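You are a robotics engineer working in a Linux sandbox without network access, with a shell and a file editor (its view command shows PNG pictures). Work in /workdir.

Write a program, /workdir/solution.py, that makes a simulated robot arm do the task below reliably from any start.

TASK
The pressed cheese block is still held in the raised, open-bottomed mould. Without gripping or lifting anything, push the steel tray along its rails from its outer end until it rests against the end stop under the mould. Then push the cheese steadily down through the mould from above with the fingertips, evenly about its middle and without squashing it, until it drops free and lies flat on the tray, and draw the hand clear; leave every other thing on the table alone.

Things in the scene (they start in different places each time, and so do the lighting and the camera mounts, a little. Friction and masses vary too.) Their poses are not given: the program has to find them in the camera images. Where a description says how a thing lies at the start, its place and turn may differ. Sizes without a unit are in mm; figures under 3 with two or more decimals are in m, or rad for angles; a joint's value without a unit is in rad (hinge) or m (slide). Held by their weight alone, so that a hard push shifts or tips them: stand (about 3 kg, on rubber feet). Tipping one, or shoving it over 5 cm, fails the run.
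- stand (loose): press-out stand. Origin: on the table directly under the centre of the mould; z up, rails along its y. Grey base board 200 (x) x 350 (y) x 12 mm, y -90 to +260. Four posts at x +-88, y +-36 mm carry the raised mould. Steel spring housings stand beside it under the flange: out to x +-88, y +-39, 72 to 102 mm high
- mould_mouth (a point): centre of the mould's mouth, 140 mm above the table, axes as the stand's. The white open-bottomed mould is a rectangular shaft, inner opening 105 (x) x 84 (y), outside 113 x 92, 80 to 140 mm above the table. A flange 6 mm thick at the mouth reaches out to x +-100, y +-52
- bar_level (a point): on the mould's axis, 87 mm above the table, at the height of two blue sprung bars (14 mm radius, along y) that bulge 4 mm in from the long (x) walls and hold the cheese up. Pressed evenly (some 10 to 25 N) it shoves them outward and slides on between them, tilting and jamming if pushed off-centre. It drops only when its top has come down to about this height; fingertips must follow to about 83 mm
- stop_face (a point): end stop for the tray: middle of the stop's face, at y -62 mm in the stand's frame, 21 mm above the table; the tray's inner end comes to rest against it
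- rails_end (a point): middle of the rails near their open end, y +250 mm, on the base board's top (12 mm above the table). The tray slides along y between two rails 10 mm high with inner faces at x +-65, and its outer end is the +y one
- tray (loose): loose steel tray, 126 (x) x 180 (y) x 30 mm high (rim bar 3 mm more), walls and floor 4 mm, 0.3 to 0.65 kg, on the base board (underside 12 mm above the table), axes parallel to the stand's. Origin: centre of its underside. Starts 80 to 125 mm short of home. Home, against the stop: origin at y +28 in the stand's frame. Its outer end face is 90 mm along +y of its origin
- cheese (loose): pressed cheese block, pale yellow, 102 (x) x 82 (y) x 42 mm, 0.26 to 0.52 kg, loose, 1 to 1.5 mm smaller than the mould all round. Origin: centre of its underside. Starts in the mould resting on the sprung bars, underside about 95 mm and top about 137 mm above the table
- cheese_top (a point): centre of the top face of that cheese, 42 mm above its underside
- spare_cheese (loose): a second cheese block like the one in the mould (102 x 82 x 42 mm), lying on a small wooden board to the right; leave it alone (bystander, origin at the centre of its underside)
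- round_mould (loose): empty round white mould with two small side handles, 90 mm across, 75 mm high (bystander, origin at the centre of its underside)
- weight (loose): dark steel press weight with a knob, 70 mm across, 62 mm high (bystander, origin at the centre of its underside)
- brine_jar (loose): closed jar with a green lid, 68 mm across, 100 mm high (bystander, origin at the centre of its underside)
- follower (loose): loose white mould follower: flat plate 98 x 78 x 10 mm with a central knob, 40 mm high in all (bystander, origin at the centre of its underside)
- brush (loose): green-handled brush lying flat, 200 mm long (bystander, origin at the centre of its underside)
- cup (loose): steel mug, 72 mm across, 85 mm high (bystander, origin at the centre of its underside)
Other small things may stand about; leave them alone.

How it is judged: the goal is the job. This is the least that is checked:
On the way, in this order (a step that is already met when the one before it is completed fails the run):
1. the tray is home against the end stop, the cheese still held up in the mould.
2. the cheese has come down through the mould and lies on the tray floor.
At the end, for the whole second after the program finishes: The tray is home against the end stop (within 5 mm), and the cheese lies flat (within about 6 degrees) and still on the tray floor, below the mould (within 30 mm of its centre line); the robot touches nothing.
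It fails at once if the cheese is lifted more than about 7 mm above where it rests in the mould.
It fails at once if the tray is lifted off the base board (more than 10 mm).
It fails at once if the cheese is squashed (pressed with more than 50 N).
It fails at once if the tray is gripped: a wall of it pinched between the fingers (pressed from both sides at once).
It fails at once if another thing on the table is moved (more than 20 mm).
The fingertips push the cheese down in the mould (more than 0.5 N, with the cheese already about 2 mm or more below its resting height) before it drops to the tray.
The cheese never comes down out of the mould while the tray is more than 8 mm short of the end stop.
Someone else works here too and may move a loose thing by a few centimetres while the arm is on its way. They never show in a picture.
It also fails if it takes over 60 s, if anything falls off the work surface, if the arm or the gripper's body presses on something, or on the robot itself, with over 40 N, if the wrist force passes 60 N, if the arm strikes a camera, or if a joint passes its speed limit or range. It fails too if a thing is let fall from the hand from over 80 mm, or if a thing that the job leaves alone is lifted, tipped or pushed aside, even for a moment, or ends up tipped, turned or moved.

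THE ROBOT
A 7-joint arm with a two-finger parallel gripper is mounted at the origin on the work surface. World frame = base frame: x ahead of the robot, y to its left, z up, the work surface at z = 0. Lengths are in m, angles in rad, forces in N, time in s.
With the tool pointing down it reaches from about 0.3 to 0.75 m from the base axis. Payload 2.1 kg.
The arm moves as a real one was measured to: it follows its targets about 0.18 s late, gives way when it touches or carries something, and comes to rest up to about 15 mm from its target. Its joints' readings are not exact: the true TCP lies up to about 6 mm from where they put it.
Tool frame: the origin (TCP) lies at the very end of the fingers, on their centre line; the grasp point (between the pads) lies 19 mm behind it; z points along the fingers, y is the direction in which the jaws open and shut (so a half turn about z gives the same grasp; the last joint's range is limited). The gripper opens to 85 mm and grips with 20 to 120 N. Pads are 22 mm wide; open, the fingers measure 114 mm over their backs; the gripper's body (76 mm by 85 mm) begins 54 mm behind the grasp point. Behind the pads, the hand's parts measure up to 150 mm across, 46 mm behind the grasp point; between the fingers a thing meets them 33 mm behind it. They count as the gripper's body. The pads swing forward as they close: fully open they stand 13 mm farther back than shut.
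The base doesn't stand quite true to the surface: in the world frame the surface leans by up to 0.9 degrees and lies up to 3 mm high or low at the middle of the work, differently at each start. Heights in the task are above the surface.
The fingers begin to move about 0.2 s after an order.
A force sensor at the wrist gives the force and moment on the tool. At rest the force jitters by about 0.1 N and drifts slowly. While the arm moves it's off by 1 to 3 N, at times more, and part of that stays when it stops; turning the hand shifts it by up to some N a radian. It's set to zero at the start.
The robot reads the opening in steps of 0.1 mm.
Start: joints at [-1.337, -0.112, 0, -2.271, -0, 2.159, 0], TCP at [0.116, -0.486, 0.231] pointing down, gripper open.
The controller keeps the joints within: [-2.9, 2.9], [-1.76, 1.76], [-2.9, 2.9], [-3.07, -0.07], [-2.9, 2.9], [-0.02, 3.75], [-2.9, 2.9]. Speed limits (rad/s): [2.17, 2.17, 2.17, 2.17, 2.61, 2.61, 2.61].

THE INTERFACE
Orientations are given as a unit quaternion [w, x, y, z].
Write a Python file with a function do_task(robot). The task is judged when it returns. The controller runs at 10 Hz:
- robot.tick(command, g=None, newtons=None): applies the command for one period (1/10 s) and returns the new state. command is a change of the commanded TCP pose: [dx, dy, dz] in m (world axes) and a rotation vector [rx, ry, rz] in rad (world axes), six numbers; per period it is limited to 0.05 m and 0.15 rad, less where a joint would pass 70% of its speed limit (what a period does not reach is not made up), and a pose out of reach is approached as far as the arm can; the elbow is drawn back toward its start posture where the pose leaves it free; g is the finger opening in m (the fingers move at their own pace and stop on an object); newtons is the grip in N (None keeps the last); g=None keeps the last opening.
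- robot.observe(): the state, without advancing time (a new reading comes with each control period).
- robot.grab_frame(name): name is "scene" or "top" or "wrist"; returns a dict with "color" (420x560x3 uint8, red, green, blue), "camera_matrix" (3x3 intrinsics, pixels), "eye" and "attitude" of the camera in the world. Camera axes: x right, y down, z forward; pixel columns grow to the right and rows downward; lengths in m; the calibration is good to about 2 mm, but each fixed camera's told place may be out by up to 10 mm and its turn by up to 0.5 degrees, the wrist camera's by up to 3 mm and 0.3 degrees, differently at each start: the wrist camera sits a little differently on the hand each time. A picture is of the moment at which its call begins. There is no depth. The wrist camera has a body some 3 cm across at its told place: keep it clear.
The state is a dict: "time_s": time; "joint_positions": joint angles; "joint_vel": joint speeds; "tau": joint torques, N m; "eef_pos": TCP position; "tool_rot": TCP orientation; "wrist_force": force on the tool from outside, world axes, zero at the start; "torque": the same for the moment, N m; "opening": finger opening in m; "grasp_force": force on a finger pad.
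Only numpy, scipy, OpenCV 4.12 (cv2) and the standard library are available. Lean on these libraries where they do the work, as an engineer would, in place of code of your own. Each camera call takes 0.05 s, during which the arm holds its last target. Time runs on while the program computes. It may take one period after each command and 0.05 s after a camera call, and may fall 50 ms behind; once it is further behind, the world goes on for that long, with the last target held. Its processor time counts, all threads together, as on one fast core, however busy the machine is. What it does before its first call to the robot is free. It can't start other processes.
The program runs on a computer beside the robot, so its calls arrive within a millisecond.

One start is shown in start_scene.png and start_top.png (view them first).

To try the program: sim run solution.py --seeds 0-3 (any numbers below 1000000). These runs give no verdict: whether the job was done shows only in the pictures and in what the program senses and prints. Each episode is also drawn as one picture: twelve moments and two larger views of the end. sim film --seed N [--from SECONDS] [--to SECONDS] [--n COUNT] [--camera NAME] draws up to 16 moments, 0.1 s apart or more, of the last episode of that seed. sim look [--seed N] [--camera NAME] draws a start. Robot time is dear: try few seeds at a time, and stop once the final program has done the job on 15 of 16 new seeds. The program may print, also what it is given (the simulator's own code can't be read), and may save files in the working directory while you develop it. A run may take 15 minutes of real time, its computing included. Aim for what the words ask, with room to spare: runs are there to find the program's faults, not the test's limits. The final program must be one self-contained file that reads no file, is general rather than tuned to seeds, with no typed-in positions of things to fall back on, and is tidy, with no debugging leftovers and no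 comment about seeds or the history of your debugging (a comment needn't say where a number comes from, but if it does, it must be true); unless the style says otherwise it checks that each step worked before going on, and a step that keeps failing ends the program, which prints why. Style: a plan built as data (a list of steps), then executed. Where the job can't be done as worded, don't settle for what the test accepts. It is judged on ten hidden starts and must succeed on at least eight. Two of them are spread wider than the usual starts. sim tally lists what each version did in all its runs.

View /workdir/start_scene.png

View /workdir/start_top.png

```bash
cd /workdir; ls -la; sim --help; sim run --help; sim look --help; sim film --help; nproc; python3 -c "import cv2,scipy,numpy;print(cv2.__version__,scipy.__version__,numpy.__version__)"
```

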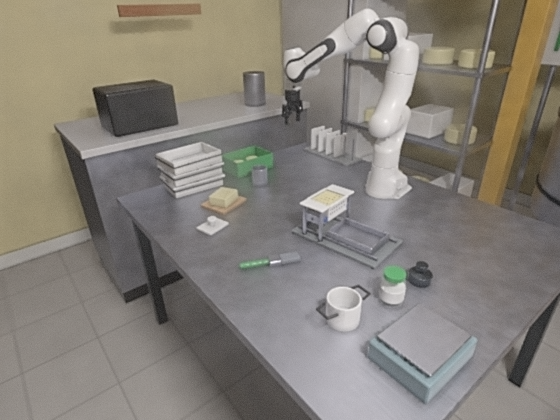

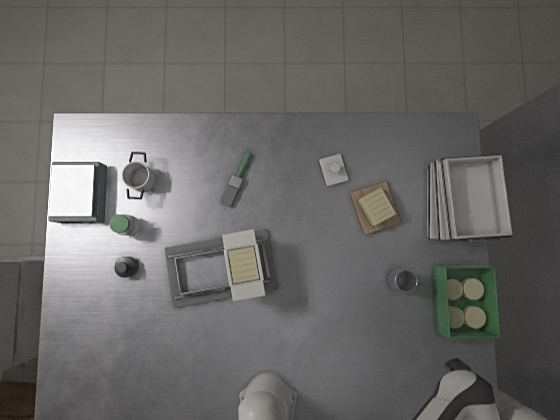

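```text
total 612
drwxr-xr-x  3 agent agent   4096 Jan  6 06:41 .
drwxr-xr-x 23 root  root    4096 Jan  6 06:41 ..
drwxr-xr-x  2 agent agent   4096 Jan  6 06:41 pics
-rw-r--r--  1 agent agent 335383 Jan  1  1970 start_scene.png
-rw-r--r--  1 agent agent 275494 Jan  1  1970 start_top.png
usage: sim [-h] {run,look,film,tally} ...

positional arguments:
  {run,look,film,tally}

options:
  -h, --help            show this help message and exit
usage: sim run [-h] [--seeds SEEDS] [--film] program

positional arguments:
  program

options:
  -h, --help     show this help message and exit
  --seeds SEEDS
  --film
usage: sim look [-h] [--seed SEED] [--camera CAMERA]

options:
  -h, --help       show this help message and exit
  --seed SEED
  --camera CAMERA
usage: sim film [-h] [--seed SEED] [--from START] [--to STOP] [--n N]
                [--camera CAMERA]

options:
  -h, --help       show this help message and exit
  --seed SEED
  --from START
  --to STOP
  --n N
  --camera CAMERA
4
4.12.0 1.16.1 2.3.5
```

```bash
cd /workdir; for s in 0 1 2 3 4 5; do sim look --seed $s --camera top; done; sim look --seed 0 --camera wrist; sim look --seed 0; ls pics; sim tally
```

```text
picture: /workdir/pics/look_1.png
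picture: /workdir/pics/look_2.png
picture: /workdir/pics/look_3.png
picture: /workdir/pics/look_4.png
picture: /workdir/pics/look_5.png
picture: /workdir/pics/look_6.png
picture: /workdir/pics/look_7.png
picture: /workdir/pics/look_8.png
look_1.png
look_2.png
look_3.png
look_4.png
look_5.png
look_6.png
look_7.png
look_8.png
no runs yet
```

```bash
cd /workdir; python3 -c "
import cv2,numpy as np
im=[cv2.imread(f'pics/look_{i}.png') for i in range(1,9)]
print([i.shape for i in im])
im=[cv2.resize(i,(560,420)) for i in im]+[np.zeros((420,560,3),np.uint8)]
cv2.imwrite('m.png',np.vstack([np.hstack(im[i:i+3]) for i in (0,3,6)]))"
```

View /workdir/m.png

```text
[(420, 560, 3), (420, 560, 3), (420, 560, 3), (420, 560, 3), (420, 560, 3), (420, 560, 3), (420, 560, 3), (420, 560, 3)]
```

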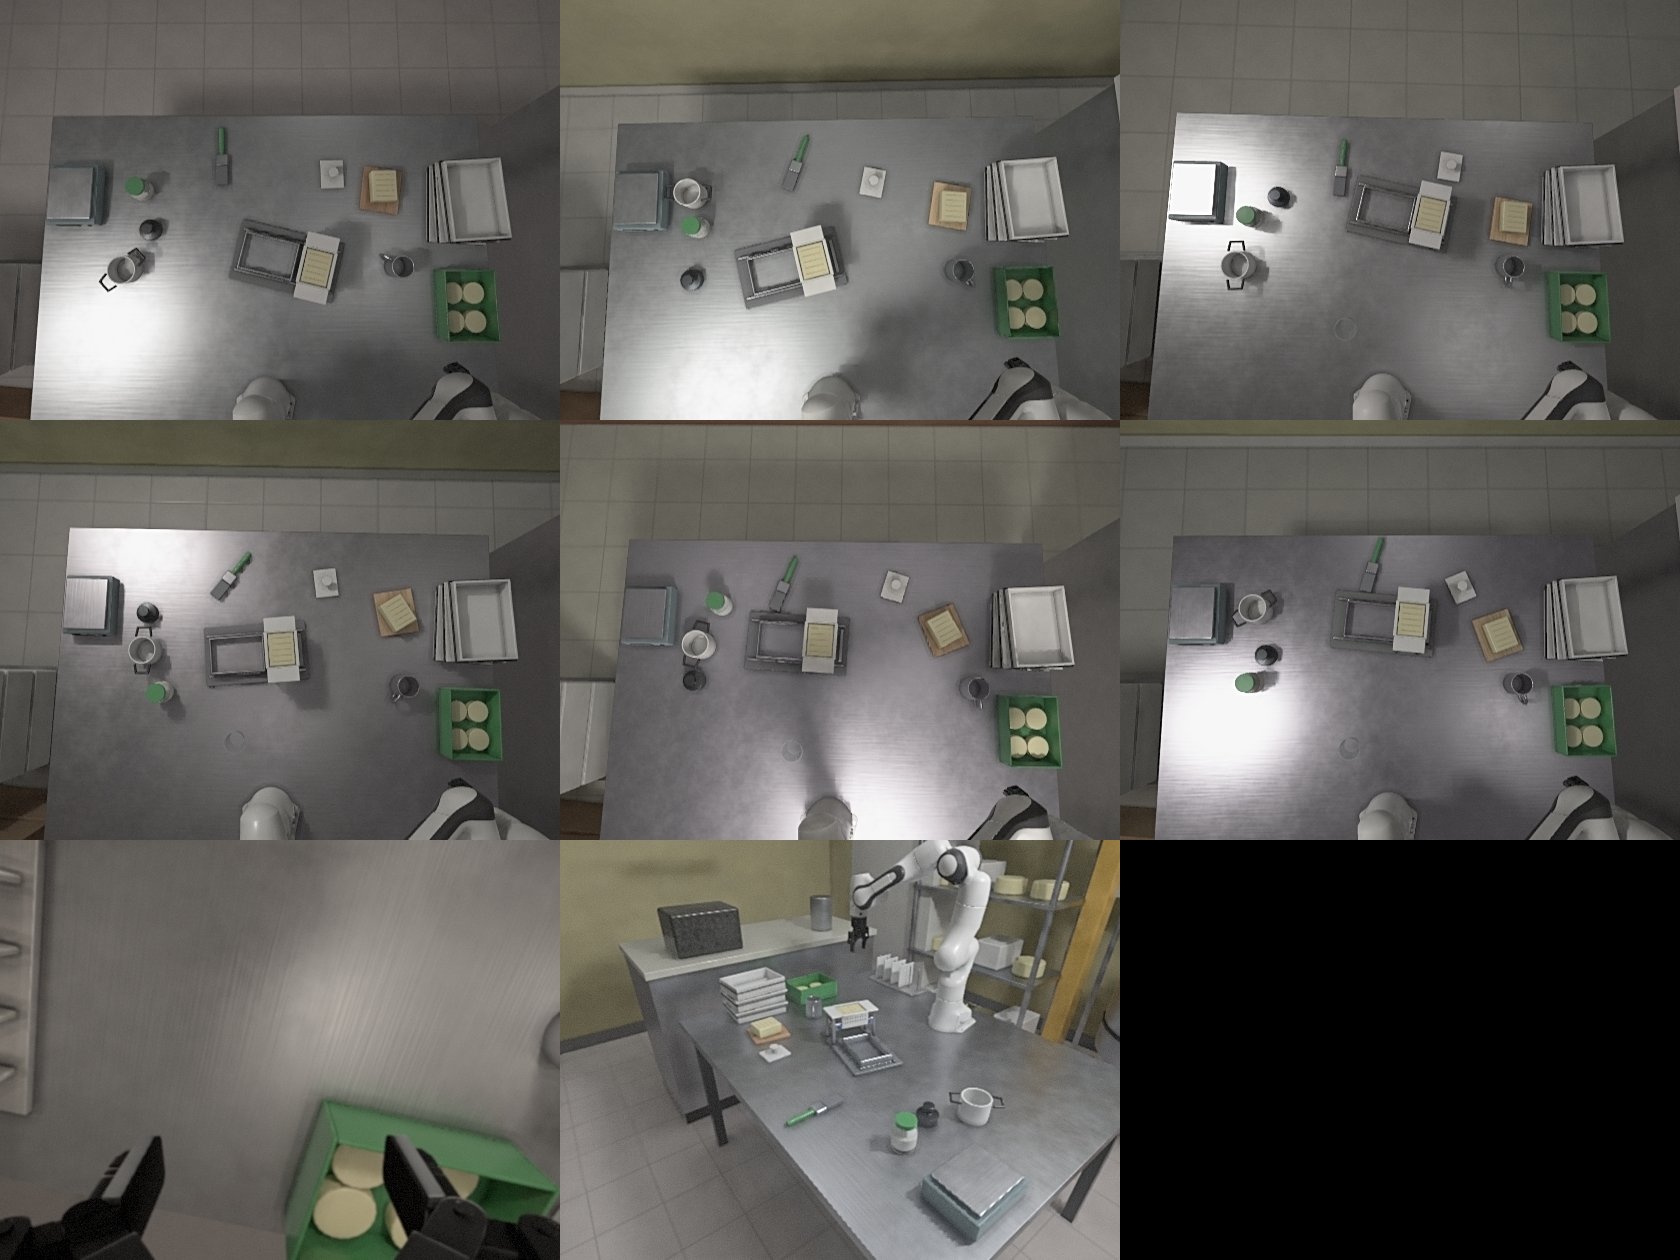

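```bash
cd /workdir; mkdir -p d; cat > ex1.py <<'E'
import numpy as np, pickle, cv2
from scipy.spatial.transform import Rotation as R
np.set_printoptions(precision=4,suppress=True,linewidth=200)
def rot(q): return R.from_quat(q,scalar_first=True)
def do_task(robot):
    s=robot.observe(); print(s)
    fr=[];log=[]
    def grab(n):
        f=robot.grab_frame(n); f['s']=robot.observe(); f['n']=n; fr.append(f); return f
    for n in ('top','scene','wrist'):
        f=grab(n); print(n,f['camera_matrix'],f['eye'],rot(f['attitude']).as_matrix())
    Rt=rot(s['tool_rot']); print(Rt.as_matrix())
    print('cam in tool',Rt.inv().apply(f['eye']-s['eef_pos']),(Rt.inv()*rot(f['attitude'])).as_matrix())
    P=np.array(s['eef_pos']);Q=[Rt]
    def go(p,r,T,g=None):
        n=int(T*10); d=np.array(p)-P; w=(r*Q[0].inv()).as_rotvec()
        u=np.linspace(0,1,n+1); u=np.diff(u*u*(3-2*u))
        for a in list(u)+[0]*10:
            s=robot.tick(list(d*a)+list(w*a),g=g); P[:]+=d*a; log.append((P.copy(),s))
        Q[0]=r
        print(s['time_s'],'err',s['eef_pos']-P,(rot(s['tool_rot'])*r.inv()).as_rotvec(),s['wrist_force'],s['joint_positions'])
    yaw0=np.arctan2(*Rt.as_matrix()[[1,0],0]); print('yaw',yaw0)
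    def D(y): return R.from_euler('z',y)*R.from_euler('x',np.pi)
    go([.2,-.42,.33],D(yaw0),1,g=0)
    go([.45,-.02,.30],D(yaw0+1.337),2.5); grab('wrist');grab('scene')
    y=np.round((yaw0+1.337)/(np.pi/2)-.01)*np.pi/2
    print(y)
    go([.45,-.02,.24],D(np.pi/2+ (0 if abs(yaw0+1.337-np.pi/2)<3.14 else -2*np.pi)),2); grab('wrist');grab('scene')
    go([.45,.15,.24],Q[0],1.5); grab('wrist')
    go([.45,.15,.24],D(0),2); grab('wrist')
    go([.45,.15,.24],D(-np.pi/2),2); grab('wrist')
    go([.45,-.02,.24],Q[0],1.5); grab('wrist')
    pickle.dump((fr,log),open('d/ex1.pkl','wb'))
E
cat > ex0.py <<'E'
import numpy as np,pickle,time
from scipy.spatial.transform import Rotation as R
np.set_printoptions(precision=4,suppress=True,linewidth=200)
def rot(q): return R.from_quat(q,scalar_first=True)
def do_task(robot):
    s=robot.observe(); print(s)
    fr={}
    for n in ('top','scene','wrist'):
        f=fr[n]=robot.grab_frame(n); print(n,f['camera_matrix'],f['eye'],rot(f['attitude']).as_matrix())
    Rt=rot(s['tool_rot']); print(Rt.as_matrix())
    print('cam in tool',Rt.inv().apply(f['eye']-s['eef_pos']),(Rt.inv()*rot(f['attitude'])).as_matrix())
    pickle.dump(fr,open('d/ex0.pkl','wb'))
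E
sim run ex0.py --seeds 0
```

```text
seed 0: ran (1.45 s)
  peaks (forces smoothed over 0.04 s; joint_speed as a share of its limit): {'wrist_N': 0.08, 'joint_speed': 0.0}
  printed:
    {'time_s': 0.0, 'joint_positions': array([-1.337 , -0.1127,  0.    , -2.2701,  0.    ,  2.1591,  0.    ]), 'joint_vel': array([-0.0019, -0.0005, -0.0017, -0.0002,  0.0006,  0.0031,  0.0006]), 'tau': array([ -0.1052, -25.7701,  -0.1496,  22.3109,   0.5749,   2.4239,   0.1879]), 'eef_pos': array([ 0.1159, -0.4868,  0.2322]), 'tool_rot': array([ 0.0005,  0.7848, -0.6198,  0.0007]), 'wrist_force': array([0., 0., 0.]), 'torque': array([-0.0015, -0.001 , -0.0023]), 'grasp_force': 0.0, 'opening': 0.085428}
    top [[365.9555   0.     271.5253]
     [  0.     365.9555 213.0085]
     [  0.       0.       1.    ]] [ 0.4517 -0.0273  1.2423] [[-0.0102 -0.9922  0.1244]
     [-0.9999  0.0109  0.0054]
     [-0.0067 -0.1243 -0.9922]]
    scene [[372.8537   0.     280.4365]
     [  0.     372.8537 205.5605]
     [  0.       0.       1.    ]] [1.2717 0.8986 0.7937] [[-0.797   0.3019 -0.5231]
     [ 0.6038  0.4225 -0.676 ]
     [ 0.0169 -0.8546 -0.519 ]]
    wrist [[383.4379   0.     272.8956]
     [  0.     383.4379 214.2734]
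     [  0.       0.       1.    ]] [ 0.0967 -0.4053  0.3738] [[ 0.9732  0.2176  0.0749]
     [ 0.2301 -0.9205 -0.3159]
     [ 0.0002  0.3247 -0.9458]]
    [[ 0.2317 -0.9728  0.0004]
     [-0.9728 -0.2317 -0.0017]
     [ 0.0017  0.     -1.    ]]
    cam in tool [-0.0835 -0.0002 -0.1417] [[ 0.0016  0.9464  0.323 ]
     [-1.      0.0016  0.0003]
     [-0.0002 -0.323   0.9464]]
1 run
```

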